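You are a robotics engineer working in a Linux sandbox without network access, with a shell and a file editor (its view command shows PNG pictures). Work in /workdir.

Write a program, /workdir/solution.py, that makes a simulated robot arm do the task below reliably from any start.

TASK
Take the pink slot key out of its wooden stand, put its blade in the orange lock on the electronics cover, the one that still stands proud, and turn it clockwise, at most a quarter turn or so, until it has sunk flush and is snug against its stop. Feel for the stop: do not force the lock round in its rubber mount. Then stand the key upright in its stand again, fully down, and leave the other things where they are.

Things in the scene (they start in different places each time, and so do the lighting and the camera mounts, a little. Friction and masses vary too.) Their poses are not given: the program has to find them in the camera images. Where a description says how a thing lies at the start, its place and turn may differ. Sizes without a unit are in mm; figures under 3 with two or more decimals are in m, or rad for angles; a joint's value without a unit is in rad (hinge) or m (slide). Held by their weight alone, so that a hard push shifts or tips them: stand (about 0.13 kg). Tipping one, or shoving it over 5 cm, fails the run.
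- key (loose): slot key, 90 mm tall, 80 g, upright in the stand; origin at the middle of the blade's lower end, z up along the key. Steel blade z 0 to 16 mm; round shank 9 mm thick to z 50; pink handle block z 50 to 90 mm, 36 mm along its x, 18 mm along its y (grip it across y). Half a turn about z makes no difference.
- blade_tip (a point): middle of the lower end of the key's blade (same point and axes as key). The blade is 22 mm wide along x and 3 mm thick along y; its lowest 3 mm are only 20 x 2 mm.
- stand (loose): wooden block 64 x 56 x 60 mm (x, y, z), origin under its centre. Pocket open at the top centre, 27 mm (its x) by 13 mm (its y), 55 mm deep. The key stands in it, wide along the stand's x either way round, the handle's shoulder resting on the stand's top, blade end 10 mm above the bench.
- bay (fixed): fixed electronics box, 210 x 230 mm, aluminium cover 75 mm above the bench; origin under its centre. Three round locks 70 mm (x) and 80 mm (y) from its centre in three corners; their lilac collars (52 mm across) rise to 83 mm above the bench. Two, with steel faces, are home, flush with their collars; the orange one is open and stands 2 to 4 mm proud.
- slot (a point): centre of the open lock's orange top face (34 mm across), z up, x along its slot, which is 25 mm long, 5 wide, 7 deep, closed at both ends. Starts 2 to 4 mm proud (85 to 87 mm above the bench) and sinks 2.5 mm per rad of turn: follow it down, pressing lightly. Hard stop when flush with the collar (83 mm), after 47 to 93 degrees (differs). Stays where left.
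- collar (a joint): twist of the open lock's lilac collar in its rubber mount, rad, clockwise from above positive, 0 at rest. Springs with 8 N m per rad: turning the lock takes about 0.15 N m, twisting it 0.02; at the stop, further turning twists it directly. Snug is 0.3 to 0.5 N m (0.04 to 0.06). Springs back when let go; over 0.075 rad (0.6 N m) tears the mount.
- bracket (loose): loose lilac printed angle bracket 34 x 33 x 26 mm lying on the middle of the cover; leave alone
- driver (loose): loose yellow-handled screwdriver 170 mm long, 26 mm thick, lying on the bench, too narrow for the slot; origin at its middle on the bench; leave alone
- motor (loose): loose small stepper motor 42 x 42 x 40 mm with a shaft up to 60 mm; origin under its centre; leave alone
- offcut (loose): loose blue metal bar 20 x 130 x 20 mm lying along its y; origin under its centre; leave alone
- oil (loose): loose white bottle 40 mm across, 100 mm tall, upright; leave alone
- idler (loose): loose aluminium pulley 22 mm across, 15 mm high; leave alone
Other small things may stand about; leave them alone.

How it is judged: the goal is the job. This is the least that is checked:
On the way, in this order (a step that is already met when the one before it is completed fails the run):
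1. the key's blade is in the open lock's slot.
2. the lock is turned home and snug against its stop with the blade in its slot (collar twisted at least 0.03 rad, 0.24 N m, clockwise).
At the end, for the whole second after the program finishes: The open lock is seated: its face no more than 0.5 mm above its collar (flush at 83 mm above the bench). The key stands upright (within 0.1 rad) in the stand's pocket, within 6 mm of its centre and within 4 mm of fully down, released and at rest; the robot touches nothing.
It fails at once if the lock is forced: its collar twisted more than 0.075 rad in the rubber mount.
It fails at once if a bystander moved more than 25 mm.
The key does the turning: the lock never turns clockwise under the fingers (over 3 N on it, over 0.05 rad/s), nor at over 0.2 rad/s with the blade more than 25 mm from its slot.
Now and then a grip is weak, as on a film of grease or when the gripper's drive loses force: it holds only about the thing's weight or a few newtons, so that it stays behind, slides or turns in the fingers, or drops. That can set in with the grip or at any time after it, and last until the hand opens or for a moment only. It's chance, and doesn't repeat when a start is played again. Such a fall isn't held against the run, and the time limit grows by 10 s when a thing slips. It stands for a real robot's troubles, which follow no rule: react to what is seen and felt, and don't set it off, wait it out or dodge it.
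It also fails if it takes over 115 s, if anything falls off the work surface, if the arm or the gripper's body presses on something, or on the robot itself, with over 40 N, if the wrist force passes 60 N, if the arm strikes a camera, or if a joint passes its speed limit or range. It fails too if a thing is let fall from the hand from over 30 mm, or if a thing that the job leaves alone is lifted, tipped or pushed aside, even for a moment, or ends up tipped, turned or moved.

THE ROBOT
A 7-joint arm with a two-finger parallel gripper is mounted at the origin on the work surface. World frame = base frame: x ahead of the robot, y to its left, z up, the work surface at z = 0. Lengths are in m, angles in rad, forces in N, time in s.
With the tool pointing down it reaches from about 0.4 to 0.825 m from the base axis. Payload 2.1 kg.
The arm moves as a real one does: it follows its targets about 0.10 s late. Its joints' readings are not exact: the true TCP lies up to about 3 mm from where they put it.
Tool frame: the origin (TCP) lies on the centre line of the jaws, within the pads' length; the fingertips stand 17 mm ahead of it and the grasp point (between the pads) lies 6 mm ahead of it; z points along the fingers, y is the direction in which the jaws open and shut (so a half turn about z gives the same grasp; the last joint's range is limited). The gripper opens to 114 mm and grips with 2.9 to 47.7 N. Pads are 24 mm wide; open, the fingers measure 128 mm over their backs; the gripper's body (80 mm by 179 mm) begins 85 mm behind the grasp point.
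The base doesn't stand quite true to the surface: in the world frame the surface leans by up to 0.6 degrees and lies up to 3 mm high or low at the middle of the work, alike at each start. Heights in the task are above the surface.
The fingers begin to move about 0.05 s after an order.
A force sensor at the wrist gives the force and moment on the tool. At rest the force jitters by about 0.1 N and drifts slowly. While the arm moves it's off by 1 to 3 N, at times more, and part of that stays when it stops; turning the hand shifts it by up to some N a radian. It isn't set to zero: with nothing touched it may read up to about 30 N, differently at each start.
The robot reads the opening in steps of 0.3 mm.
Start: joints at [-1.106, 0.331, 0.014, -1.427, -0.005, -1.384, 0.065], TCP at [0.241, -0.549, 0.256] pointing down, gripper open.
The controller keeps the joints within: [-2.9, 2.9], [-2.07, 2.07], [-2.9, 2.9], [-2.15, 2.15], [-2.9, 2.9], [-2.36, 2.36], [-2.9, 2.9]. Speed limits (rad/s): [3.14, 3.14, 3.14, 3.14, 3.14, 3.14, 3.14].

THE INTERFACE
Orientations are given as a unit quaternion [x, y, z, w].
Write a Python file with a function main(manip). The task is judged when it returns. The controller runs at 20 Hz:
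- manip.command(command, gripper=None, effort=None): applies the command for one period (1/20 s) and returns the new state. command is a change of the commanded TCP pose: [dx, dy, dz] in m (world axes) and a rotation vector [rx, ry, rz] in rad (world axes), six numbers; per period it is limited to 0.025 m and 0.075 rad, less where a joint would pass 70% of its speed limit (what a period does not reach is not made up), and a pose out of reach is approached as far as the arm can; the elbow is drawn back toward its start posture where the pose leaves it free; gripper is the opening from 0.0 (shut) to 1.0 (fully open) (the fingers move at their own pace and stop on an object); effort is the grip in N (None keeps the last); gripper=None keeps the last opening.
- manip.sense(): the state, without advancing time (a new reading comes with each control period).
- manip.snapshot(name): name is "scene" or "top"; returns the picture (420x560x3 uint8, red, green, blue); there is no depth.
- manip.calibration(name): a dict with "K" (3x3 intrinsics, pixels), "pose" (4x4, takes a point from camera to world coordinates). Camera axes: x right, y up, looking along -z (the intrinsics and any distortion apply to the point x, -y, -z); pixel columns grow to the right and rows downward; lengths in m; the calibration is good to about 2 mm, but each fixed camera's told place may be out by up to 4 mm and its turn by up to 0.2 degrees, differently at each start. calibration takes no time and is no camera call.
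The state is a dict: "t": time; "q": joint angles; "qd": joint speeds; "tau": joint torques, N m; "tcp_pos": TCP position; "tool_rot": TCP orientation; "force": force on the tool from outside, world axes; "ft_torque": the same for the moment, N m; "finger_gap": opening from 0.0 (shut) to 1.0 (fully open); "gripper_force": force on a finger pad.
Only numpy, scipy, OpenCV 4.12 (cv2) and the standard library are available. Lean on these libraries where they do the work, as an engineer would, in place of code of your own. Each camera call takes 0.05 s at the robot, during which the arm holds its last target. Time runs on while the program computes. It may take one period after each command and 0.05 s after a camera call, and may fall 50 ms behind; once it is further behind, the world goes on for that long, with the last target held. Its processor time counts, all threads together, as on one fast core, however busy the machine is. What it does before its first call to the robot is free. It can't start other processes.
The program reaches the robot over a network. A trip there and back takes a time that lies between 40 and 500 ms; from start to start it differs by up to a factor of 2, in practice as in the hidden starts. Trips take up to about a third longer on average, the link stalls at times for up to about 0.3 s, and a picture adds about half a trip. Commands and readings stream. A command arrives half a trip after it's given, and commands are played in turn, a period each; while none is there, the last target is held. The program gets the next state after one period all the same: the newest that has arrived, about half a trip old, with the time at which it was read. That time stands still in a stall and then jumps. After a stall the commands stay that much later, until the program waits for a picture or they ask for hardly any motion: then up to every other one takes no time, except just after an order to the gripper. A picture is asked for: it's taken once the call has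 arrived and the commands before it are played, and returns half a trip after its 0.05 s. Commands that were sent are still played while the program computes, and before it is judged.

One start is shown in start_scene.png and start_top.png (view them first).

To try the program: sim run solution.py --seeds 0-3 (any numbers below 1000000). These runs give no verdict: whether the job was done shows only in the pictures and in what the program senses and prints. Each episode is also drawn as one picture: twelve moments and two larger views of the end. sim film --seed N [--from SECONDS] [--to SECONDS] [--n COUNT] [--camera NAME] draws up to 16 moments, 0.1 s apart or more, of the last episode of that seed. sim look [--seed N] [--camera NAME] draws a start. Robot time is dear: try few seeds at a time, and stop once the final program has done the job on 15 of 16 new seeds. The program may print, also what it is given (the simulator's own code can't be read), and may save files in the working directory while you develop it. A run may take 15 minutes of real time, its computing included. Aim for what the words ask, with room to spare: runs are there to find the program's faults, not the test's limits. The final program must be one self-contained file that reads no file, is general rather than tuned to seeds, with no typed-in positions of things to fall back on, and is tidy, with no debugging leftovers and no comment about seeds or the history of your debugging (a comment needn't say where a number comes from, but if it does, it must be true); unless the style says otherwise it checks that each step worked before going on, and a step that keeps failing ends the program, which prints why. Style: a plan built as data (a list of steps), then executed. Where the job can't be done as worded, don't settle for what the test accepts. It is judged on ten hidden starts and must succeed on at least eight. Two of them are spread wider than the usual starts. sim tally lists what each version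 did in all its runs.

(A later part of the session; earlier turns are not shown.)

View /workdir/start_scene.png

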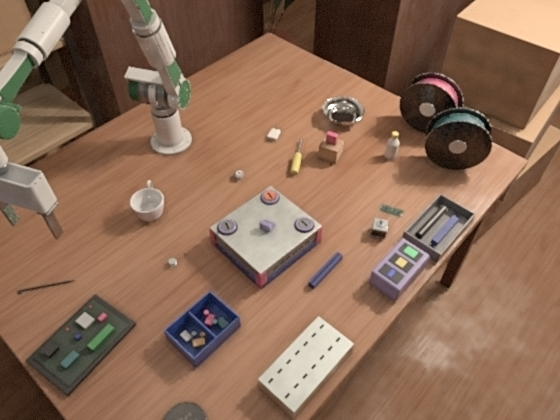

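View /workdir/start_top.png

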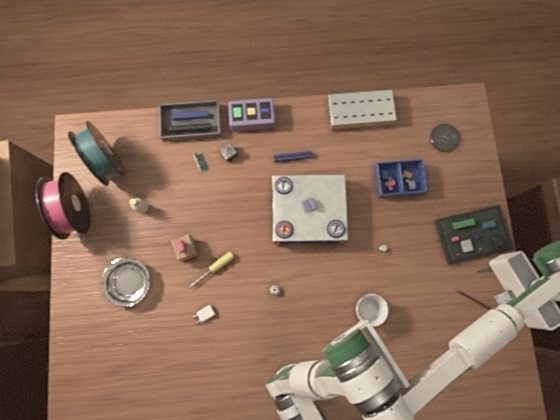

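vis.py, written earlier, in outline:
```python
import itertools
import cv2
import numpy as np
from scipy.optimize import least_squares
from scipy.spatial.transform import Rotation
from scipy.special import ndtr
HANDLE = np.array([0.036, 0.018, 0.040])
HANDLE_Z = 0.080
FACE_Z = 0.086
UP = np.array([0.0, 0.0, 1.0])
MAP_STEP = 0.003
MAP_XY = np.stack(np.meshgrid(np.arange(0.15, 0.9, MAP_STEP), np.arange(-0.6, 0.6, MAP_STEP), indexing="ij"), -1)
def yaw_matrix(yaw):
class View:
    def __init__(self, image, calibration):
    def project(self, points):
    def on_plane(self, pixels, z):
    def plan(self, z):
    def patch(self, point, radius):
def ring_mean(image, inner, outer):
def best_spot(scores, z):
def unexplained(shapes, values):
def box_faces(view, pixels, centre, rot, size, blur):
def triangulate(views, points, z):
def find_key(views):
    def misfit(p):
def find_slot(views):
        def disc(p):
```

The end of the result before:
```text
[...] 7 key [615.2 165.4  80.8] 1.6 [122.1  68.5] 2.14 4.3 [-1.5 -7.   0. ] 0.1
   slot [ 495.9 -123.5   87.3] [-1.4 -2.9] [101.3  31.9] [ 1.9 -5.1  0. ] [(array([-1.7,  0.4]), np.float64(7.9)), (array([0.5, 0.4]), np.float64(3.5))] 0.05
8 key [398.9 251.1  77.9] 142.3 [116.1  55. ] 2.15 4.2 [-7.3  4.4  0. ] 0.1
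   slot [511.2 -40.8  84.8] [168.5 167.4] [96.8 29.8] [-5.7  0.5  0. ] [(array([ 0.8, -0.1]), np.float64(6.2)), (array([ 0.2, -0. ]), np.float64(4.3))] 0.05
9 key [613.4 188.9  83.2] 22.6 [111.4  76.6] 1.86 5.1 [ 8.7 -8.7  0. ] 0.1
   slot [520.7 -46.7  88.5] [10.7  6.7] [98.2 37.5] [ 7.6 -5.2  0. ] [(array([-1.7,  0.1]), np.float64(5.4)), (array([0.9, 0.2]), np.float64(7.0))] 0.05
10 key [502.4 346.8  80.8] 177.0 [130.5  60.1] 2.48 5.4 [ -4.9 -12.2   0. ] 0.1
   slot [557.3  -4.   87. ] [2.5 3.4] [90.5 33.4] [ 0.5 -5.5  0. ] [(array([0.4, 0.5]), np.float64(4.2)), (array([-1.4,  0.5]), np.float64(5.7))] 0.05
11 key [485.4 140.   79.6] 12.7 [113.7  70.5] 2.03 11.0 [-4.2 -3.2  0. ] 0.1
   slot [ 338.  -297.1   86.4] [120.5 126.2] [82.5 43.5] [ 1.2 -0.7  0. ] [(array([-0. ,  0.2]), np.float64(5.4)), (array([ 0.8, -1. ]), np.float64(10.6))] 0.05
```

```bash
cd /workdir; cat > expbase.py <<'E'
import pickle
class Arm:
    def __init__(s,m):
        s.m=m; s.s=m.sense(); s.p=s.s['tcp_pos'].copy(); s.R=Rotation.from_quat(s.s['tool_rot']); s.log=[]; s.tag='';s.pics=[]
    def step(s,p=None,R=None,**k):
        p=s.p if p is None else np.array(p); R=s.R if R is None else R
        s.s=s.m.command(np.r_[p-s.p,(R*s.R.inv()).as_rotvec()],**k); s.p=p; s.R=R
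        s.log.append(dict(s.s,cp=p.copy(),cq=R.as_quat(),tag=s.tag))
    def wait(s,T,**k):
        for _ in range(int(T*20)): s.step(**k)
    def move(s,p,R=None,v=.3,w=.8,**k):
        R=s.R if R is None else R
        p0,R0=s.p,s.R; rv=(R*R0.inv()).as_rotvec(); d=np.linalg.norm(p-p0)
        n=int(max(d/v*1.57,np.linalg.norm(rv)/w*1.57,np.sqrt(d*8))*20)+1
        for i in range(1,n+1):
            a=(1-np.cos(np.pi*i/n))/2
            s.step(p0+a*(p-p0),Rotation.from_rotvec(rv*a)*R0,**k)
    def F(s,n=6): return np.mean([l['force'] for l in s.log[-n:]],0)
    def look(s):
        V=[View(s.m.snapshot(c),s.m.calibration(c)) for c in('top','scene')]
        s.pics.append((s.m.sense(),[(v.rgb.astype(np.uint8),s.m.calibration(c)) for v,c in zip(V,('top','scene'))])); return V
def down(yaw): return Rotation.from_rotvec(UP*yaw)*Rotation.from_rotvec([np.pi,0,0])
def near(a,b): return b+(a-b+np.pi/2)%np.pi-np.pi/2
E
cat > e1body.py <<'E'
def main(m):
    a=Arm(m); V=a.look(); k,ky,_=find_key(V); sl,sy,_=find_slot(V)
    ky=near(ky,np.arctan2(k[1],k[0])); sy=near(sy[0],np.arctan2(sl[1],sl[0])+.7)
    print(k,ky,sl,sy)
    a.tag='rest';a.wait(.5)
    a.tag='go';a.move(np.array([.55,-.15,.25]),down(-.4),gripper=.45); a.move(k+UP*.08,down(ky))
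    a.tag='hover';a.wait(1)
    a.tag='down';a.move(k+UP*.005,v=.1); a.tag='pre';a.wait(1); a.look()
    a.tag='close'
    for g in np.linspace(.35,.1,50): a.step(gripper=g,effort=10)
    a.tag='grip';a.wait(1,gripper=0,effort=45);a.look()
    a.tag='lift';a.move(a.p+UP*.11,v=.08);a.wait(1);a.look()
    a.tag='go2';a.move(sl+UP*.11,down(sy)); a.move(sl+UP*.085);a.tag='hover2';a.wait(1);a.look()
    a.tag='touch';f0=a.F()
    for i in range(200):
        a.step(a.p-UP*.00015)
        if a.s['force'][2]-f0[2]>5:break
    a.tag='press';a.wait(1.5);a.look()
    a.tag='slide'
    ey=yaw_matrix(sy)[:,1];f0=a.F()
    for d,n in((1,30),(-1,60)):
      for i in range(n):
        a.step(a.p+ey*d*.00015)
        if (a.s['force']-f0)@ey*d<-7:break
      a.wait(1)
    a.tag='up';a.move(a.p+UP*.015);a.wait(1)
    a.tag='turn';a.move(a.p,down(sy-1.5),w=.4);a.wait(1);a.look()
    pickle.dump((a.log,a.pics,(k,ky,sl,sy)),open('data/e1_%d.pkl'%(k[0]*1e3),'wb'))
E
cat vis.py expbase.py e1body.py > e1.py; sim run e1.py --seeds 0-1; ls data pics
```

```text
seed 0: ran (45.86 s, 0.18 s of it while the program computed)
  peaks (forces smoothed over 0.04 s; joint_speed as a share of its limit): {'wrist_N': 9.88, 'joint_speed': 0.15}
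  printed:
    [0.40841581 0.24711225 0.08338951] 0.1455809421595824 [ 0.59586104 -0.03803187  0.08905808] -0.6274032171093087
seed 1: ran (44.17 s, 0.18 s of it while the program computed)
  peaks (forces smoothed over 0.04 s; joint_speed as a share of its limit): {'wrist_N': 14.82, 'joint_speed': 0.15}
  printed:
    [0.46997899 0.17795583 0.08221276] 0.2232680459357539 [0.51499413 0.07438706 0.08427319] -0.42249857273397895
seed 0 drawn, picture: /workdir/pics/film_16_0.png
seed 1 drawn, picture: /workdir/pics/film_16_1.png
2 run
data:
e1_408.pkl
e1_469.pkl
s0.pkl
s1.pkl
s10.pkl
s11.pkl
s2.pkl
s3.pkl
s4.pkl
s5.pkl
s6.pkl
s7.pkl
s8.pkl
s9.pkl

pics:
all_scene.png
all_top.png
f.png
film_16_0.png
film_16_1.png
key.png
lock.png
look_1.png
```

```bash
cd /workdir; cat > plot.py <<'E'
import pickle,sys,cv2,numpy as np
from scipy.spatial.transform import Rotation as R
def plot(log,out,t0=0,t1=1e9):
    log=[l for l in log if t0<=l['t']<=t1]
    g=lambda k:np.array([l[k] for l in log]); t=g('t')
    rot=R.from_quat(g('tool_rot')); M=rot.as_matrix(); yaw=np.arctan2(M[:,1,0],M[:,0,0])
    Y=R.from_euler('z',yaw).inv()
    P=[('F tool-yaw frame',Y.apply(g('force')-g('force')[0])),('M',Y.apply(g('ft_torque')-g('ft_torque')[0])),('cmd-meas mm',np.clip(Y.apply(g('cp')-g('tcp_pos'))*1e3,-8,8)),('rot err mrad',np.clip((R.from_quat(g('cq'))*rot.inv()).as_rotvec()*1e3,-60,60)),('pos mm',Y[len(t)//2].apply(g('tcp_pos')-g('tcp_pos')[len(t)//2])*1e3),('yaw',yaw[:,None]),('gap mm, grip',np.c_[np.minimum(g('finger_gap')*114,50),g('gripper_force')])]
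    W,H=1700,200; im=np.full((H*len(P),W,3),255,np.uint8)
    X=70+(t-t[0])/(t[-1]-t[0])*(W-80)
    for j,(n,y) in enumerate(P):
        lo,hi=y.min(),y.max()+1e-9
        f=lambda v:j*H+H-10-(v-lo)/(hi-lo)*(H-25)
        for v in np.linspace(lo,hi,5):
            cv2.line(im,(70,int(f(v))),(W,int(f(v))),(225,)*3);cv2.putText(im,'%.3g'%v,(2,int(f(v))+4),0,.42,(0,0,0))
        for c in range(y.shape[1]): cv2.polylines(im,[np.c_[X,f(y[:,c])].astype(np.int32)],False,[(0,0,220),(0,150,0),(220,0,0)][c],1,cv2.LINE_AA)
        cv2.putText(im,n,(80,j*H+28),0,.5,(0,0,0))
    k=0
    for i in range(len(log)):
        if i==0 or log[i]['tag']!=log[i-1]['tag']:
            k+=1;cv2.line(im,(int(X[i]),0),(int(X[i]),len(im)),(190,)*3);cv2.putText(im,'%s %.1f'%(log[i]['tag'],t[i]),(int(X[i])+2,H*(k%5)+12),0,.42,(120,0,120))
    cv2.imwrite(out,im)
if __name__=='__main__':
    plot(pickle.load(open(sys.argv[1],'rb'))[0],sys.argv[2],*map(float,sys.argv[3:]))
E
python3 plot.py data/e1_408.pkl pics/a.png; python3 plot.py data/e1_469.pkl pics/b.png
cat > v5.py <<'E'
import pickle
from vis import *
T=[]
for f in('408','469'):
    log,pics,_=pickle.load(open(f'data/e1_{f}.pkl','rb'))
    for c in (0,1):
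        row=[]
        for s,p in pics[1:]:
            v=View(*p[c]);u,w=v.project(s['tcp_pos']).astype(int)
            row.append(cv2.resize(p[c][0][w-35:w+35,u-35:u+35],(280,280),interpolation=cv2.INTER_CUBIC))
        T.append(np.hstack(row))
cv2.imwrite('pics/c.png',np.vstack(T)[...,::-1])
E
python3 v5.py
```

View /workdir/pics/a.png

View /workdir/pics/b.png

View /workdir/pics/c.png

View /workdir/pics/film_16_0.png

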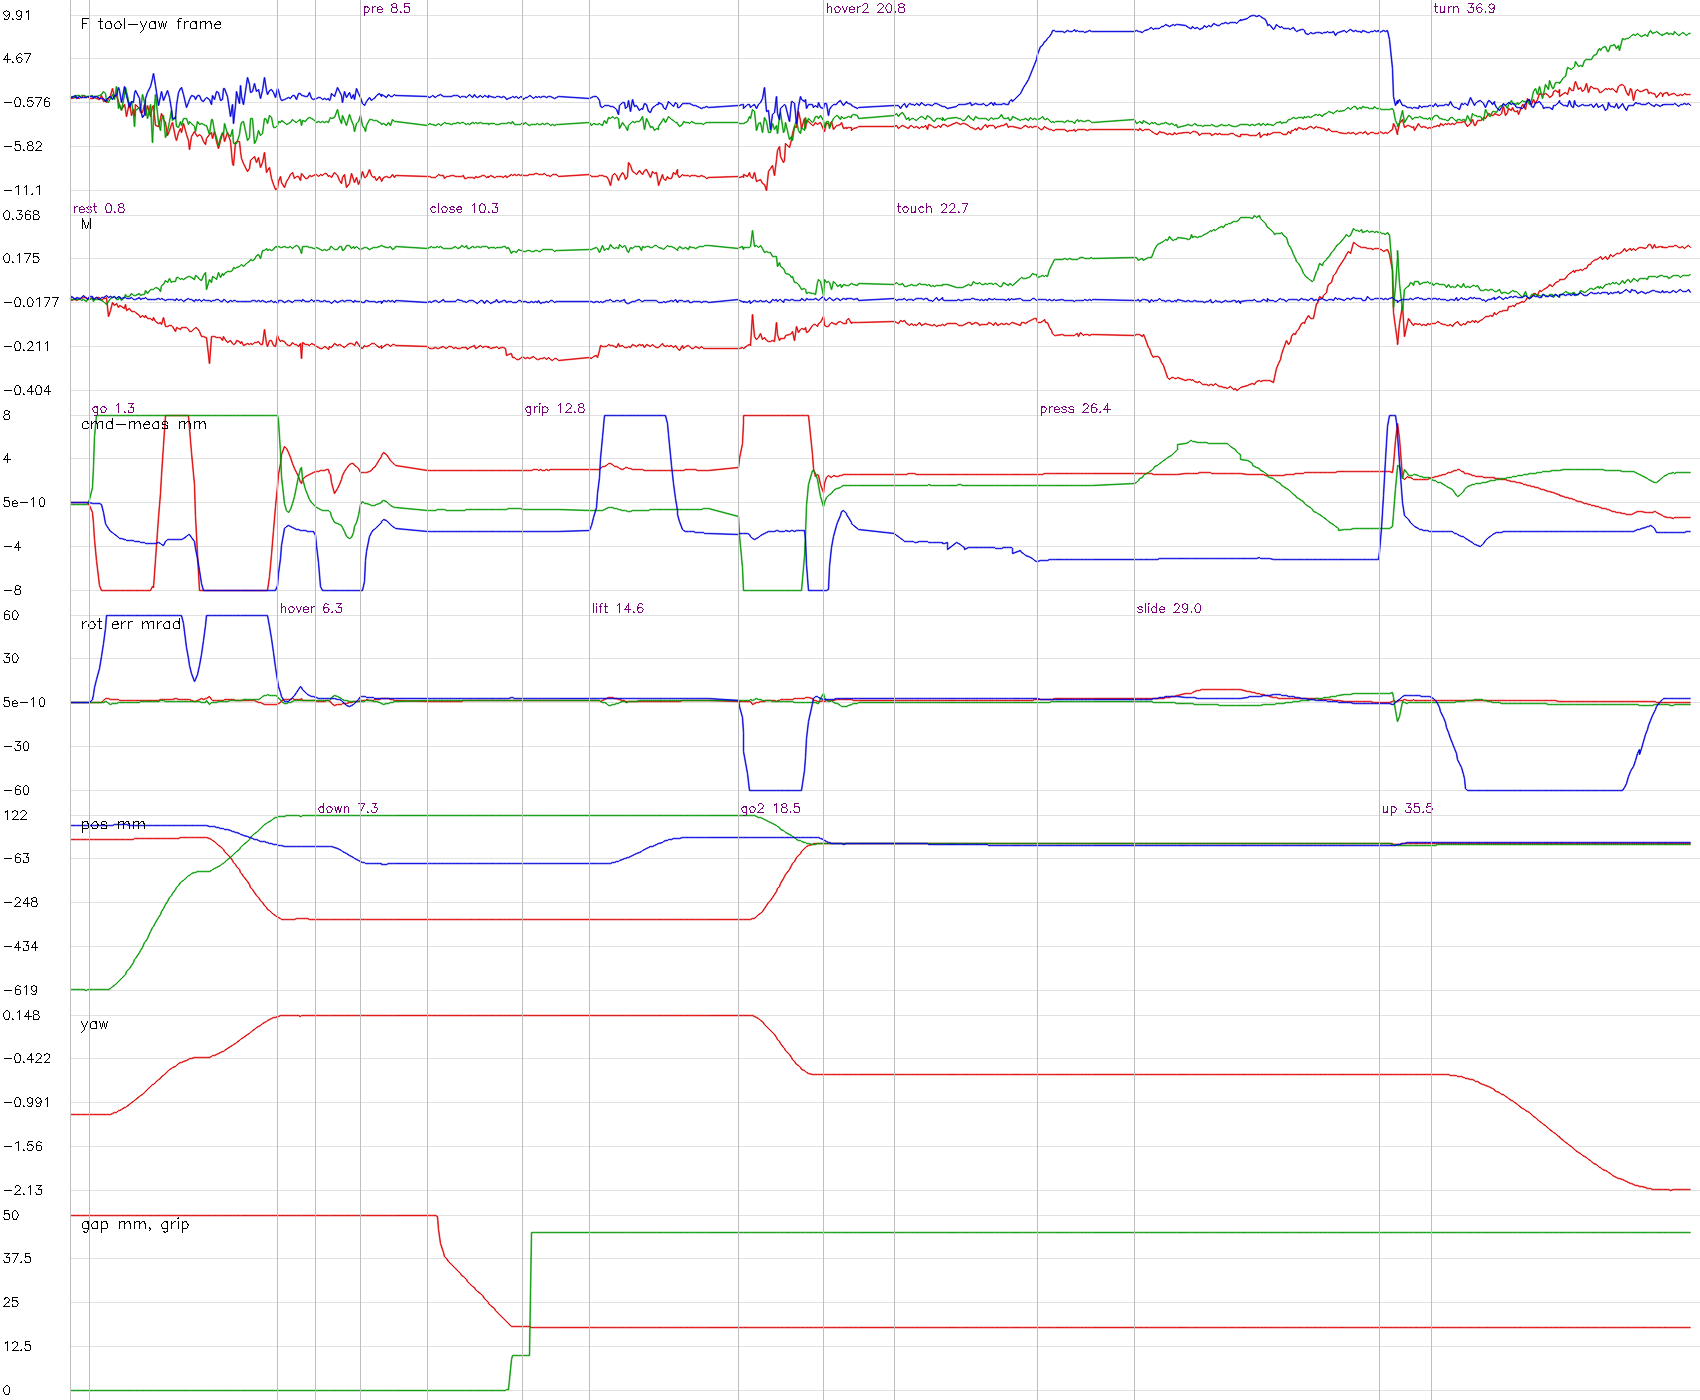

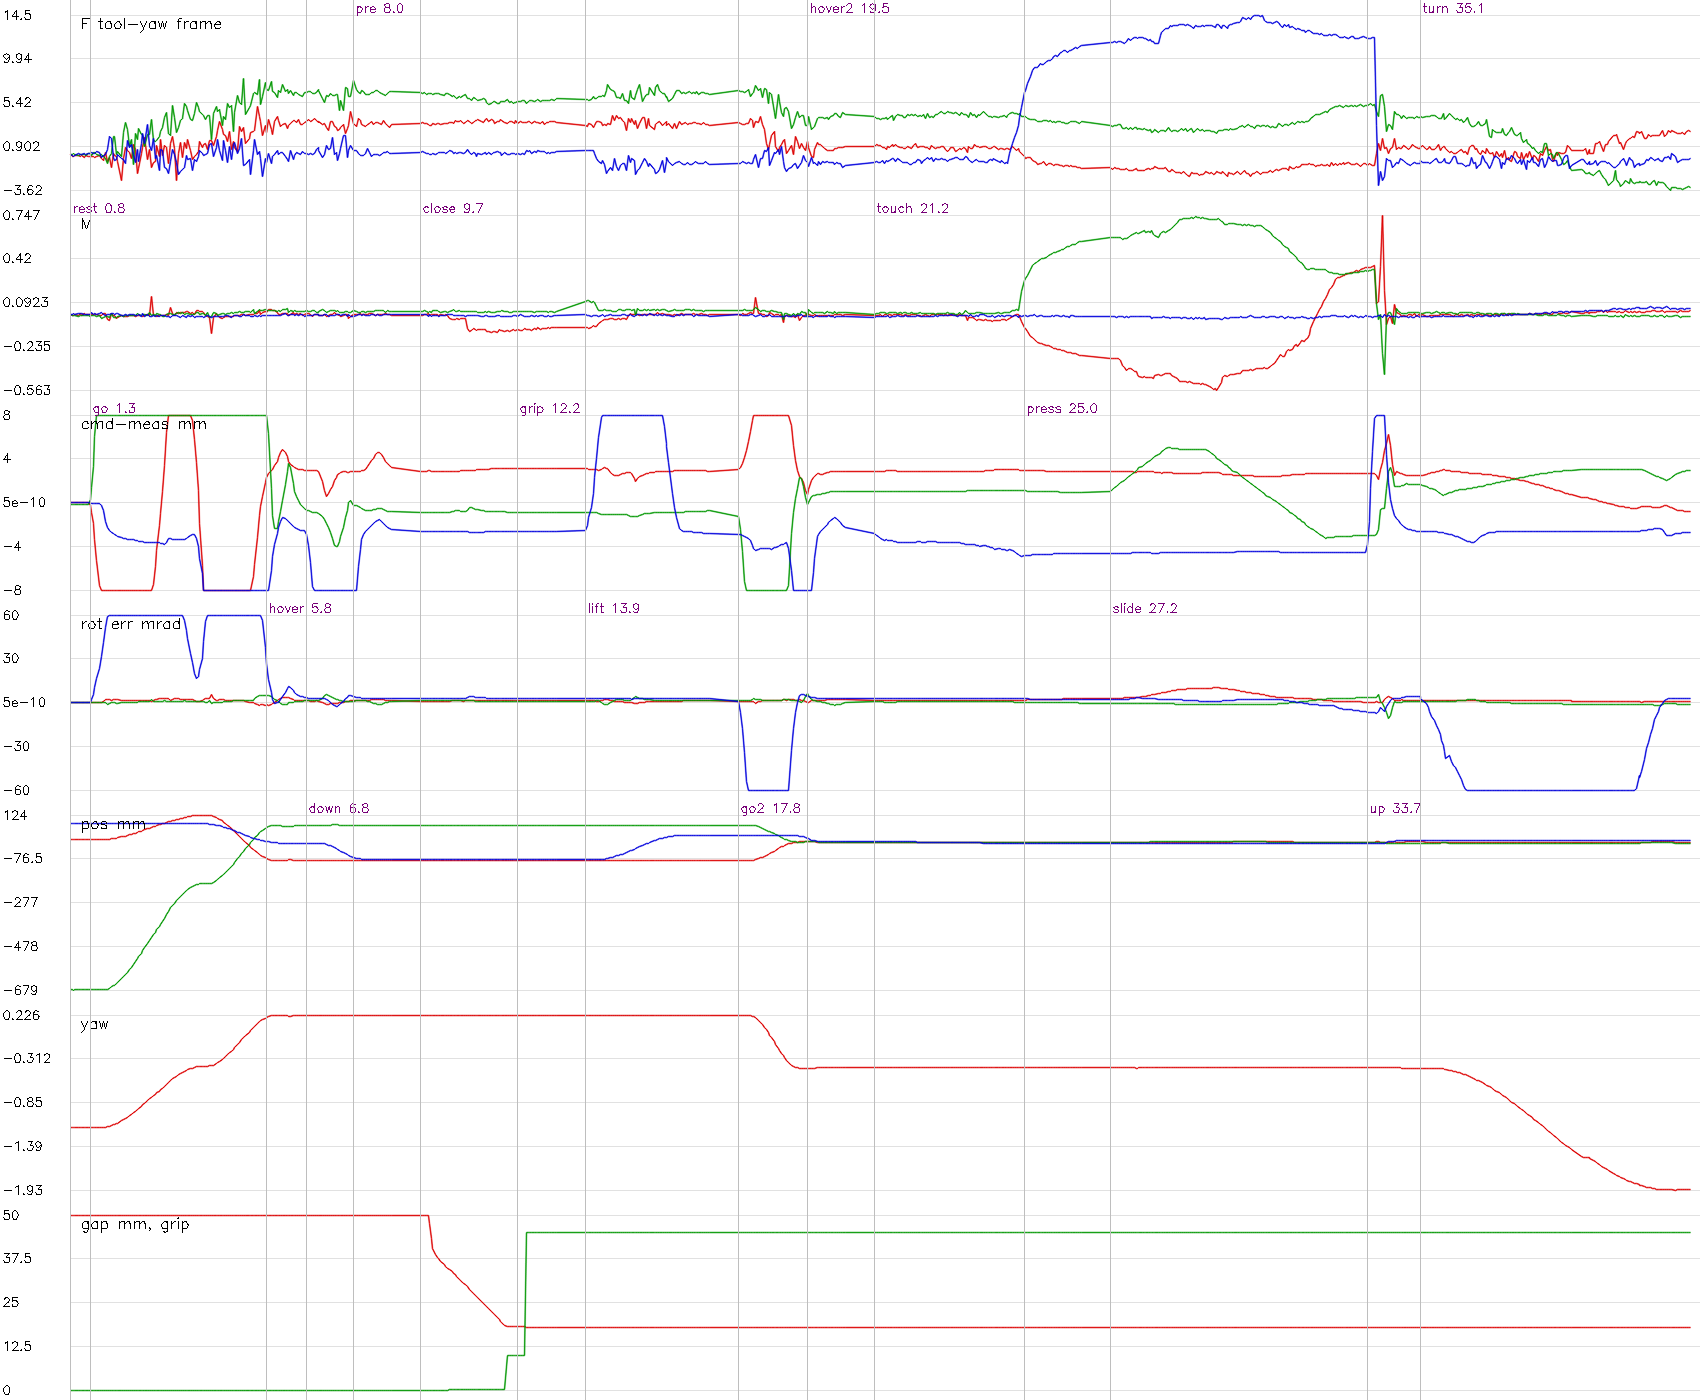

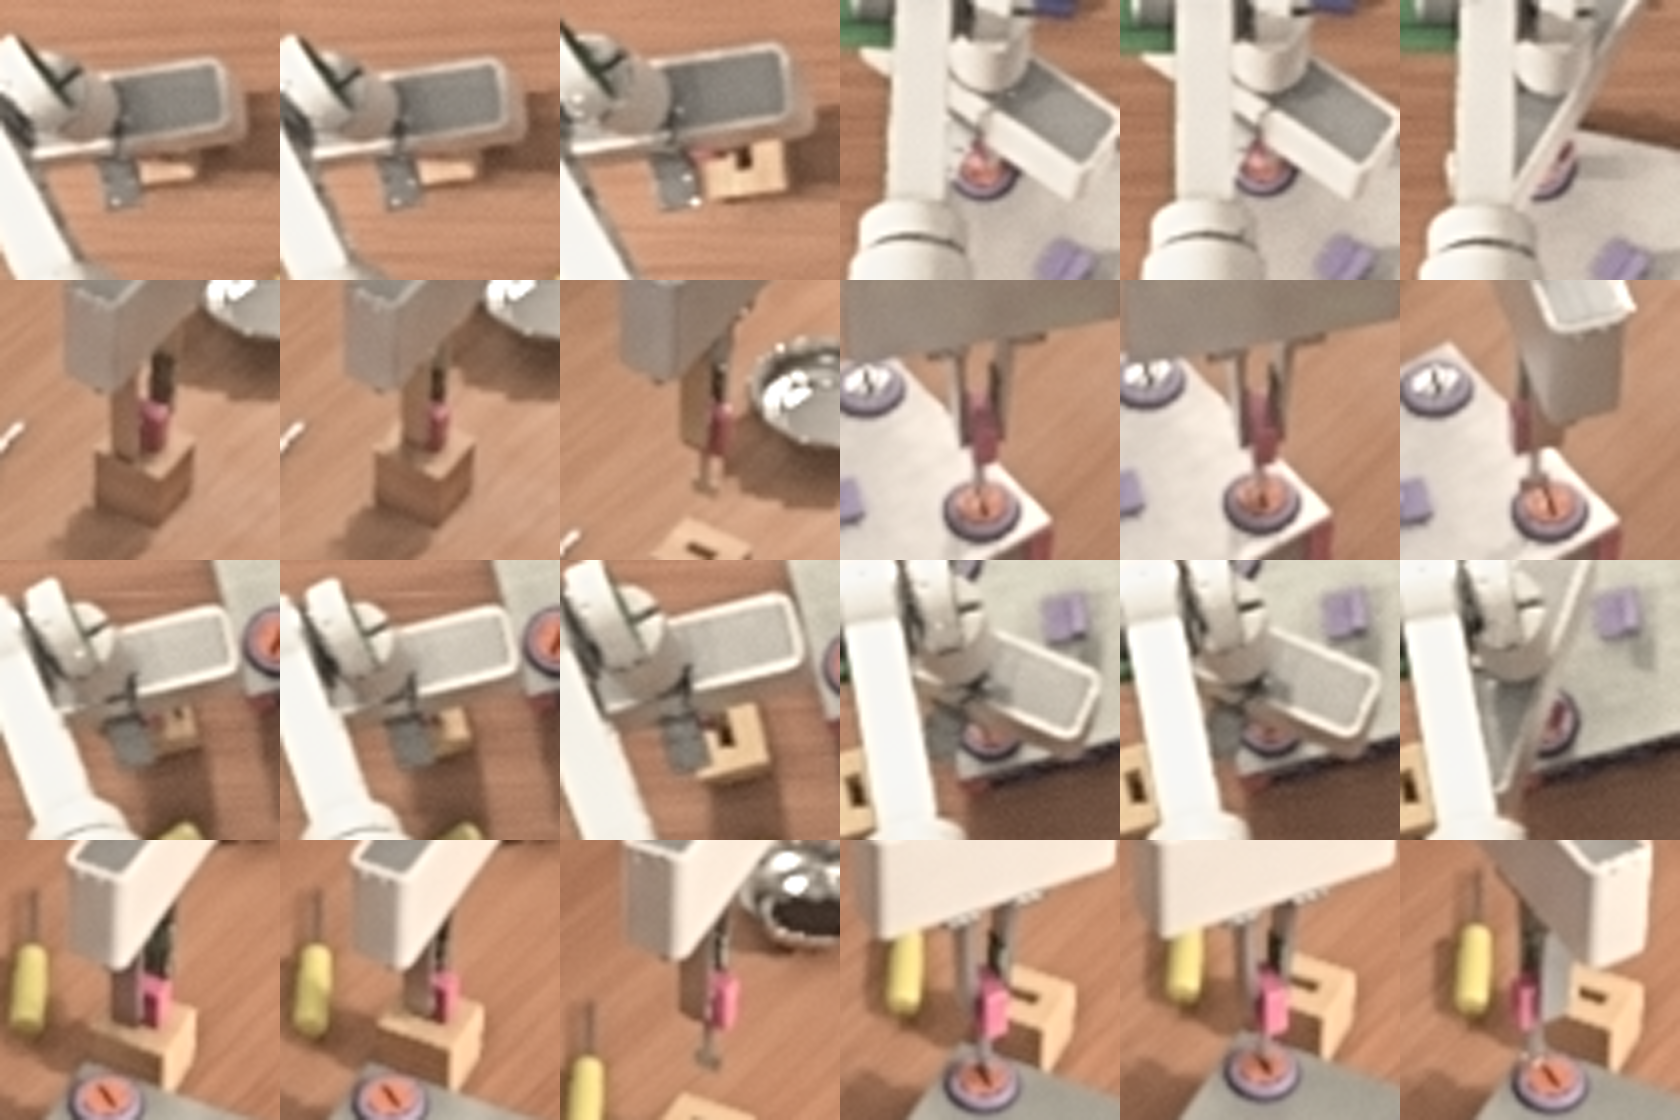

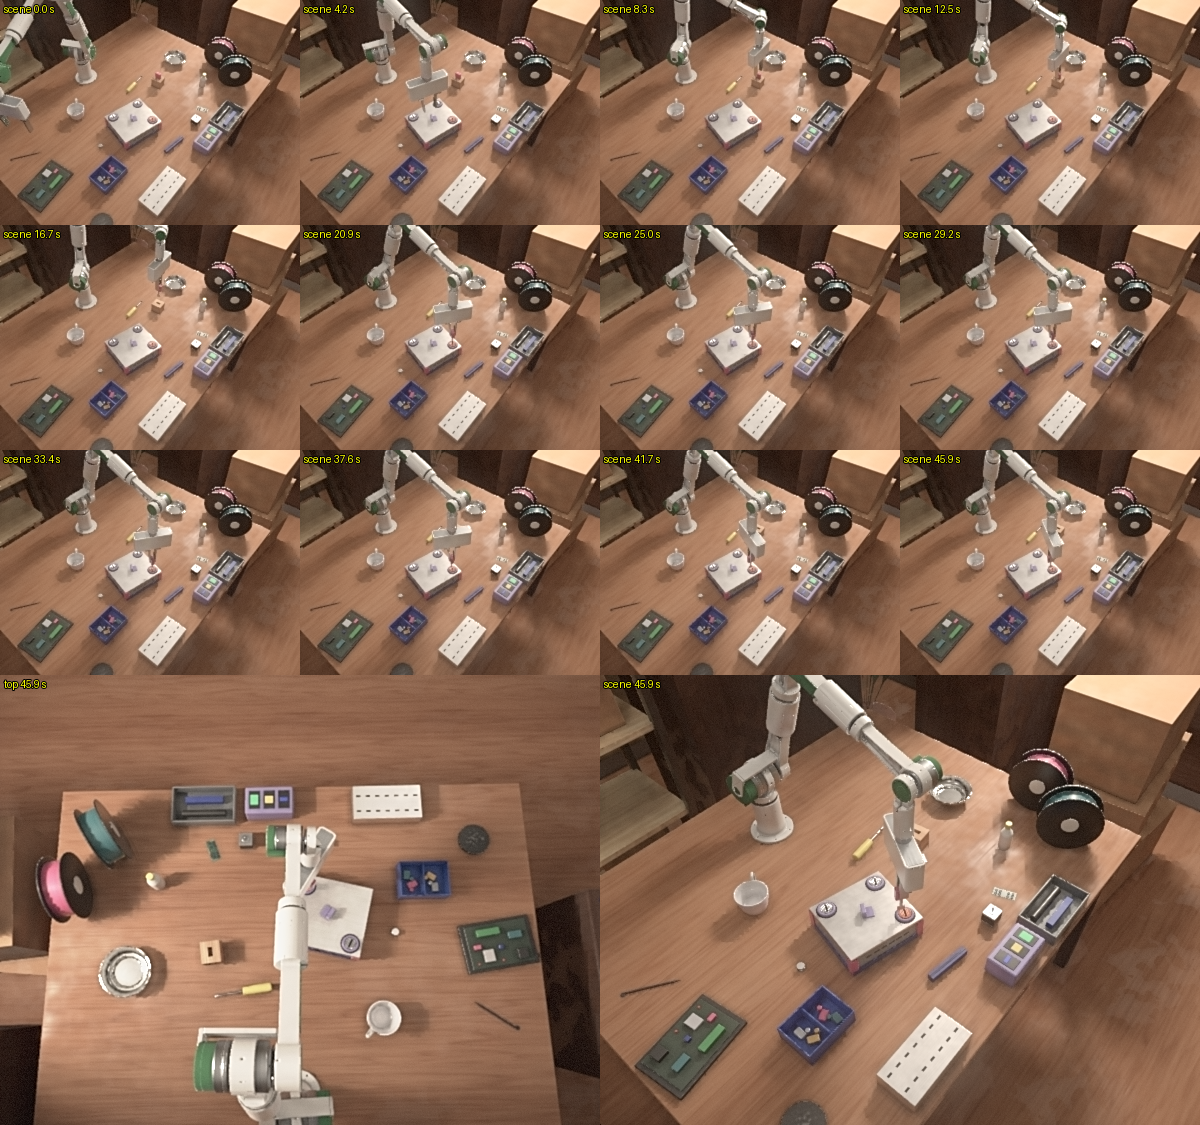

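```bash
cd /workdir; cat > d1.py <<'E'
import pickle,numpy as np
from scipy.spatial.transform import Rotation as R
np.set_printoptions(suppress=True,precision=2,linewidth=200)
for f in('408','469'):
    log,pics,(k,ky,sl,sy)=pickle.load(open(f'data/e1_{f}.pkl','rb'))
    Y=R.from_euler('z',sy).inv()
    h=[l for l in log if l['tag']=='hover2'][-6:]
    F0=np.mean([l['force'] for l in h],0);M0=np.mean([l['ft_torque'] for l in h],0);off=h[-1]['cp']-h[-1]['tcp_pos']
    print(k,sl,'grasp tcp',[l for l in log if l['tag']=='grip'][-1]['tcp_pos']*1e3,off*1e3)
    for l in [l for l in log if l['tag'] in('touch','press','slide')][30::5]:
        tip=l['tcp_pos']+R.from_quat(l['tool_rot']).apply([0,0,.08])
        print(l['tag'],'%.2f'%l['t'],Y.apply(l['cp']-off-[0,0,.08]-sl)*1e3,Y.apply(tip-sl)*1e3,Y.apply(l['force']-F0),Y.apply(l['ft_torque']-M0)/.27)
    c=[l for l in log if l['tag'] in('close','grip')]
    for l in c[::4]: print('%.1f'%(l['finger_gap']*114),l['gripper_force'],l['force']-c[0]['force'],(l['ft_torque']-c[0]['ft_torque'])*10)
E
python3 d1.py
```

```text
[0.41 0.25 0.08] [ 0.6  -0.04  0.09] grasp tcp [405.38 247.34  91.06] [ 3.   -0.21 -2.46]
touch 24.06 [-2.56 -1.59  2.81] [-2.51 -1.68  4.31] [ 0.22 -0.28 -0.34] [-0.03 -0.   -0.02]
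touch 24.41 [-2.56 -1.59  2.06] [-2.52 -1.7   3.47] [ 0.4  -0.22  0.22] [-0.06 -0.05 -0.03]
touch 24.65 [-2.56 -1.59  1.31] [-2.52 -1.67  2.99] [ 0.05 -0.31  0.37] [-0.   -0.02 -0.01]
touch 24.91 [-2.56 -1.59  0.56] [-2.52 -1.68  2.21] [-0.21 -0.29  0.22] [-0.06  0.03 -0.02]
touch 25.14 [-2.56 -1.59 -0.19] [-2.51 -1.68  1.51] [ 0.33 -0.47  0.22] [-0.02  0.01  0.  ]
touch 25.38 [-2.56 -1.59 -0.94] [-2.51 -1.68  0.81] [ 0.18 -0.3   0.22] [-0.07  0.01 -0.01]
touch 25.66 [-2.56 -1.59 -1.69] [-2.52 -1.68 -0.04] [ 0.07 -0.12  0.17] [-0.05 -0.02  0.  ]
touch 25.78 [-2.56 -1.59 -2.44] [-2.52 -1.68 -0.41] [0.16 0.01 0.54] [-0.01 -0.02 -0.  ]
touch 26.11 [-2.56 -1.59 -3.19] [-2.46 -1.67 -0.84] [ 0.34 -0.25  2.59] [-0.03  0.1  -0.03]
touch 26.40 [-2.56 -1.59 -3.94] [-2.48 -1.69 -1.  ] [ 0.15 -0.33  5.62] [ 0.06  0.16 -0.02]
press 26.65 [-2.56 -1.59 -3.94] [-2.5  -1.7  -1.13] [ 0.1  -0.38  7.78] [-0.01  0.15 -0.  ]
press 26.88 [-2.56 -1.59 -3.94] [-2.47 -1.68 -1.2 ] [-0.31 -0.71  9.  ] [-0.23  0.4  -0.01]
press 27.11 [-2.56 -1.59 -3.94] [-2.46 -1.67 -1.2 ] [-0.22 -0.58  8.95] [-0.21  0.4  -0.  ]
press 27.41 [-2.56 -1.59 -3.94] [-2.46 -1.67 -1.2 ] [-0.18 -0.81  9.13] [-0.23  0.41 -0.04]
press 27.65 [-2.56 -1.59 -3.94] [-2.46 -1.67 -1.2 ] [-0.13 -0.66  8.9 ] [-0.23  0.43 -0.03]
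press 27.89 [-2.56 -1.59 -3.94] [-2.46 -1.67 -1.2 ] [-0.15 -0.71  8.95] [-0.2   0.42 -0.01]
slide 29.23 [-2.56 -0.84 -3.94] [-2.46 -1.67 -1.2 ] [-0.27 -0.91  8.8 ] [-0.24  0.42 -0.01]
slide 29.47 [-2.56 -0.09 -3.94] [-2.46 -1.64 -1.21] [-0.37 -0.77  9.34] [-0.53  0.45 -0.01]
slide 29.71 [-2.56  0.66 -3.94] [-2.43 -1.62 -1.24] [-0.49 -0.88  9.51] [-0.65  0.69 -0.03]
slide 29.98 [-2.56  1.41 -3.94] [-2.43 -1.58 -1.25] [-0.77 -0.82  9.63] [-0.9   0.73 -0.04]
slide 30.15 [-2.56  2.16 -3.94] [-2.42 -1.58 -1.25] [-0.65 -1.32  9.74] [-0.91  0.77 -0.01]
slide 30.48 [-2.56  2.91 -3.94] [-2.42 -1.58 -1.25] [-0.6  -1.1   9.29] [-0.94  0.75 -0.04]
slide 30.72 [-2.56  2.91 -3.94] [-2.42 -1.57 -1.24] [-0.88 -1.05  9.21] [-0.97  0.79 -0.03]
slide 30.95 [-2.56  2.91 -3.94] [-2.41 -1.57 -1.25] [-0.7  -1.16  9.66] [-1.03  0.86 -0.04]
slide 31.21 [-2.56  2.91 -3.94] [-2.4  -1.57 -1.26] [-0.8  -1.21  9.68] [-1.04  0.92 -0.04]
slide 31.46 [-2.56  2.91 -3.94] [-2.39 -1.57 -1.27] [-0.83 -1.14  9.87] [-1.08  0.99 -0.03]
slide 31.71 [-2.56  2.16 -3.94] [-2.38 -1.56 -1.28] [-0.88 -1.2   9.92] [-1.11  1.04 -0.06]
slide 31.82 [-2.56  1.41 -3.94] [-2.38 -1.57 -1.28] [-0.72 -0.98 10.3 ] [-1.07  1.1  -0.04]
slide 32.17 [-2.56  0.66 -3.94] [-2.38 -1.57 -1.31] [-0.91 -1.09 10.9 ] [-1.02  1.13 -0.01]
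slide 32.47 [-2.56 -0.09 -3.94] [-2.39 -1.57 -1.28] [-0.83 -1.05 10.31] [-0.96  0.99 -0.03]
slide 32.71 [-2.56 -0.84 -3.94] [-2.41 -1.57 -1.23] [-0.58 -0.92  9.29] [-0.91  0.82 -0.04]
slide 32.94 [-2.56 -1.59 -3.94] [-2.41 -1.63 -1.21] [-0.82 -0.69  9.26] [-0.43  0.79 -0.01]
slide 33.22 [-2.56 -2.34 -3.94] [-2.45 -1.66 -1.2 ] [-0.32 -0.14  9.35] [-0.19  0.49 -0.  ]
slide 33.47 [-2.56 -3.09 -3.94] [-2.49 -1.68 -1.19] [-0.15 -0.3   9.11] [-0.01  0.18 -0.  ]
slide 33.71 [-2.56 -3.84 -3.94] [-2.51 -1.7  -1.18] [ 0.05 -0.07  8.73] [0.05 0.05 0.  ]
slide 33.98 [-2.56 -4.59 -3.94] [-2.47 -1.74 -1.18] [-0.09  0.02  8.71] [0.39 0.31 0.01]
slide 34.21 [-2.56 -5.34 -3.94] [-2.45 -1.77 -1.18] [-0.43  0.44  8.83] [ 0.65  0.52 -0.  ]
slide 34.39 [-2.56 -6.09 -3.94] [-2.42 -1.8  -1.18] [-0.52  0.55  8.81] [0.89 0.65 0.01]
slide 34.67 [-2.56 -6.09 -3.94] [-2.4  -1.83 -1.17] [-0.51  1.04  9.08] [1.15 0.79 0.01]
slide 34.97 [-2.56 -6.09 -3.94] [-2.39 -1.85 -1.18] [-0.54  1.02  8.91] [1.23 0.87 0.  ]
slide 35.22 [-2.56 -6.09 -3.94] [-2.39 -1.84 -1.18] [-0.68  0.91  8.76] [1.2  0.86 0.01]
slide 35.45 [-2.56 -6.09 -3.94] [-2.4  -1.84 -1.18] [-0.68  0.94  9.02] [1.19 0.86 0.01]
51.4 0.0 [0. 0. 0.] [0. 0. 0.]
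51.4 0.0 [-0.11  0.02 -0.06] [-0.05  0.02  0.06]
39.3 0.0 [0.18 0.24 0.09] [ 0.02 -0.01  0.11]
36.8 0.0 [-0.02  0.23  0.02] [0.04 0.   0.05]
34.2 0.0 [0.04 0.36 0.15] [-0.06 -0.03  0.13]
32.2 0.0 [-0.22  0.23 -0.01] [-0.03  0.03  0.01]
29.6 0.0 [-0.08  0.31 -0.1 ] [-0.02  0.1   0.07]
27.6 0.0 [0.04 0.35 0.16] [0.05 0.07 0.07]
25.0 0.0 [ 0.07  0.22 -0.07] [-0.02  0.05  0.03]
22.7 0.0 [-0.07  0.13 -0.13] [-0.05  0.01  0.05]
20.4 0.0 [-0.11  0.23  0.01] [-0.04  0.06  0.06]
18.1 8.830190151929855 [ 0.21  0.32 -0.05] [-0.26 -0.24  0.02]
18.1 9.993807971477509 [ 0.25  0.18 -0.14] [-0.54 -0.13  0.08]
18.1 9.994030594825745 [ 0.11  0.35 -0.02] [-0.48 -0.2   0.02]
17.8 44.99365031719208 [ 0.28  0.2  -0.2 ] [-0.41 -0.18  0.  ]
17.8 44.99367892742157 [ 0.23  0.21 -0.03] [-0.51 -0.21 -0.04]
17.8 44.99359130859375 [0.1 0.2 0. ] [-0.47 -0.09 -0.02]
17.8 44.99368071556091 [ 0.32  0.16 -0.03] [-0.5  -0.15  0.02]
[0.47 0.18 0.08] [0.51 0.07 0.08] grasp tcp [466.72 178.12  89.88] [ 3.   -0.23 -2.26]
touch 22.73 [-2.84 -1.02  2.61] [-2.78 -1.12  3.96] [ 0.02 -0.28  0.31] [-0.01 -0.02  0.01]
touch 22.98 [-2.84 -1.02  1.86] [-2.78 -1.12  3.25] [0.1  0.11 0.5 ] [-0.02 -0.04  0.04]
touch 23.24 [-2.84 -1.02  1.11] [-2.77 -1.11  2.5 ] [0.01 0.08 0.59] [ 0.01 -0.03  0.02]
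touch 23.48 [-2.84 -1.02  0.36] [-2.76 -1.1   1.84] [0.   0.02 0.54] [-0.02 -0.02  0.03]
touch 23.73 [-2.84 -1.02 -0.39] [-2.78 -1.2   1.17] [-0.04 -0.06  0.21] [-0.07 -0.04 -0.  ]
touch 23.99 [-2.84 -1.02 -1.14] [-2.76 -1.19  0.53] [0.08 0.32 0.28] [-0.15 -0.02  0.05]
touch 24.24 [-2.84 -1.02 -1.89] [-2.87 -1.19 -0.06] [ 0.03 -0.31  0.4 ] [-0.19 -0.03  0.02]
touch 24.46 [-2.84 -1.02 -2.64] [-2.91 -1.19 -0.57] [-0.13 -0.22  0.42] [-0.15 -0.02  0.02]
touch 24.74 [-2.84 -1.02 -3.39] [-2.92 -1.21 -1.25] [0.1  0.23 2.16] [-0.05  0.05  0.01]
touch 24.98 [-2.84 -1.02 -4.14] [-2.89 -1.2  -1.45] [-0.63 -0.18  5.91] [-0.17  0.57  0.01]
press 25.24 [-2.84 -1.02 -4.14] [-2.82 -1.15 -1.62] [-1.35 -0.55  9.69] [-0.64  1.32  0.02]
press 25.48 [-2.84 -1.02 -4.14] [-2.8  -1.14 -1.66] [-1.6  -0.74 10.29] [-0.78  1.49  0.03]
press 25.74 [-2.84 -1.02 -4.14] [-2.79 -1.13 -1.69] [-1.77 -0.79 10.94] [-0.9   1.64  0.02]
press 25.99 [-2.84 -1.02 -4.14] [-2.78 -1.13 -1.71] [-1.9  -0.79 11.54] [-0.98  1.74  0.01]
press 26.21 [-2.84 -1.02 -4.14] [-2.77 -1.12 -1.73] [-1.82 -0.69 11.81] [-1.06  1.86  0.03]
press 26.48 [-2.84 -1.02 -4.14] [-2.76 -1.12 -1.75] [-2.16 -0.74 12.28] [-1.12  1.96  0.01]
slide 27.43 [-2.84 -0.27 -4.14] [-2.75 -1.11 -1.77] [-2.13 -1.03 12.67] [-1.22  2.09 -0.01]
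slide 27.68 [-2.84  0.48 -4.14] [-2.75 -1.08 -1.78] [-2.33 -1.57 13.  ] [-1.49  2.09 -0.01]
slide 27.91 [-2.84  1.23 -4.14] [-2.74 -1.07 -1.79] [-2.41 -1.53 13.  ] [-1.66  2.2  -0.  ]
slide 28.18 [-2.84  1.98 -4.14] [-2.73 -1.07 -1.78] [-2.2  -1.63 12.85] [-1.74  2.24 -0.01]
slide 28.43 [-2.84  2.73 -4.14] [-2.55 -1.07 -1.77] [-2.18 -1.82 12.5 ] [-1.66  2.09 -0.02]
slide 28.68 [-2.84  3.48 -4.14] [-2.52 -1.08 -1.83] [-2.46 -1.36 14.11] [-1.61  2.27 -0.02]
slide 28.92 [-2.84  3.48 -4.14] [-2.5  -1.08 -1.84] [-2.56 -1.75 14.38] [-1.78  2.5  -0.03]
slide 29.18 [-2.84  3.48 -4.14] [-2.49 -1.07 -1.85] [-2.85 -1.7  14.52] [-1.87  2.6  -0.05]
slide 29.43 [-2.84  3.48 -4.14] [-2.48 -1.07 -1.84] [-2.65 -1.47 14.26] [-1.91  2.64 -0.05]
slide 29.63 [-2.84  3.48 -4.14] [-2.48 -1.07 -1.84] [-2.45 -1.69 14.35] [-1.95  2.62 -0.07]
slide 29.92 [-2.84  2.73 -4.14] [-2.49 -1.07 -1.84] [-2.52 -1.9  14.46] [-2.09  2.58 -0.05]
slide 30.18 [-2.84  1.98 -4.14] [-2.32 -1.1  -1.86] [-2.96 -1.57 14.07] [-1.71  2.43 -0.04]
slide 30.43 [-2.84  1.23 -4.14] [-2.33 -1.1  -1.87] [-2.49 -1.4  14.73] [-1.64  2.44 -0.03]
slide 30.68 [-2.84  0.48 -4.14] [-2.33 -1.1  -1.89] [-2.65 -1.16 15.01] [-1.55  2.42 -0.02]
slide 30.93 [-2.84 -0.27 -4.14] [-2.34 -1.1  -1.91] [-2.52 -1.14 15.46] [-1.48  2.43 -0.02]
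slide 31.17 [-2.84 -1.02 -4.14] [-2.35 -1.1  -1.89] [-2.6  -1.18 14.75] [-1.5   2.31 -0.03]
slide 31.43 [-2.84 -1.77 -4.14] [-2.37 -1.11 -1.87] [-2.25 -1.28 14.77] [-1.26  2.05 -0.01]
slide 31.68 [-2.84 -2.52 -4.14] [-2.4  -1.13 -1.87] [-2.21 -1.04 14.28] [-1.01  1.81 -0.03]
slide 31.93 [-2.84 -3.27 -4.14] [-2.43 -1.15 -1.86] [-1.97 -0.83 13.98] [-0.83  1.53 -0.02]
slide 32.17 [-2.84 -4.02 -4.14] [-2.46 -1.17 -1.86] [-1.77 -0.71 13.65] [-0.7   1.22 -0.04]
slide 32.43 [-2.84 -4.77 -4.14] [-2.46 -1.22 -1.85] [-1.95  0.01 13.51] [-0.08  1.2  -0.02]
slide 32.67 [-2.84 -5.52 -4.14] [-2.46 -1.27 -1.85] [-1.9   0.3  13.29] [0.44 1.18 0.01]
slide 32.93 [-2.84 -5.52 -4.14] [-2.46 -1.33 -1.85] [-1.71  0.85 13.4 ] [0.97 1.09 0.02]
slide 33.15 [-2.84 -5.52 -4.14] [-2.45 -1.36 -1.85] [-1.74  0.84 13.27] [1.09 1.06 0.02]
slide 33.42 [-2.84 -5.52 -4.14] [-2.45 -1.38 -1.86] [-1.79  0.91 13.05] [1.18 1.13 0.02]
slide 33.68 [-2.84 -5.52 -4.14] [-2.44 -1.4  -1.86] [-1.72  0.96 13.17] [1.31 1.17 0.02]
51.4 0.0 [0. 0. 0.] [0. 0. 0.]
50.3 0.0 [-0.13 -0.1  -0.02] [ 0.12 -0.02 -0.08]
38.8 0.0 [-0.1  -0.07 -0.19] [ 0.01  0.05 -0.03]
35.9 0.0 [ 0.06 -0.26 -0.  ] [-0.    0.04 -0.06]
33.9 0.06462648510932922 [ 0.15 -0.39  0.16] [-0.31  0.    0.02]
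31.6 0.05945177050307393 [ 0.28 -0.29  0.04] [-0.3  -0.02 -0.03]
29.6 0.22102388553321362 [ 0.44 -0.54  0.34] [-0.97 -0.23 -0.02]
27.0 0.25723446160554886 [ 0.41 -0.55 -0.04] [-1.04 -0.22 -0.01]
24.7 0.2577628009021282 [ 0.25 -0.59 -0.07] [-1.06 -0.29 -0.14]
22.4 0.25923656299710274 [ 0.58 -0.98 -0.13] [-1.21 -0.34 -0.12]
20.1 0.2660148125141859 [ 0.42 -1.03  0.03] [-1.04 -0.23 -0.05]
18.1 9.982727766036987 [ 0.12 -0.68 -0.18] [-1.11 -0.24 -0.08]
18.1 9.983750134706497 [ 0.2  -1.   -0.08] [-1.12 -0.21 -0.06]
18.1 9.983766227960587 [ 0.27 -0.79 -0.01] [-1.12 -0.22 -0.04]
17.8 44.97871220111847 [ 0.3  -0.78  0.2 ] [-1.02 -0.21 -0.1 ]
17.8 44.978649616241455 [ 0.18 -0.64  0.28] [-0.91 -0.21 -0.13]
17.8 44.97864067554474 [ 0.22 -0.75 -0.04] [-1.   -0.22 -0.09]
17.8 44.97865319252014 [ 0.36 -0.74  0.09] [-0.88 -0.25 -0.06]
```

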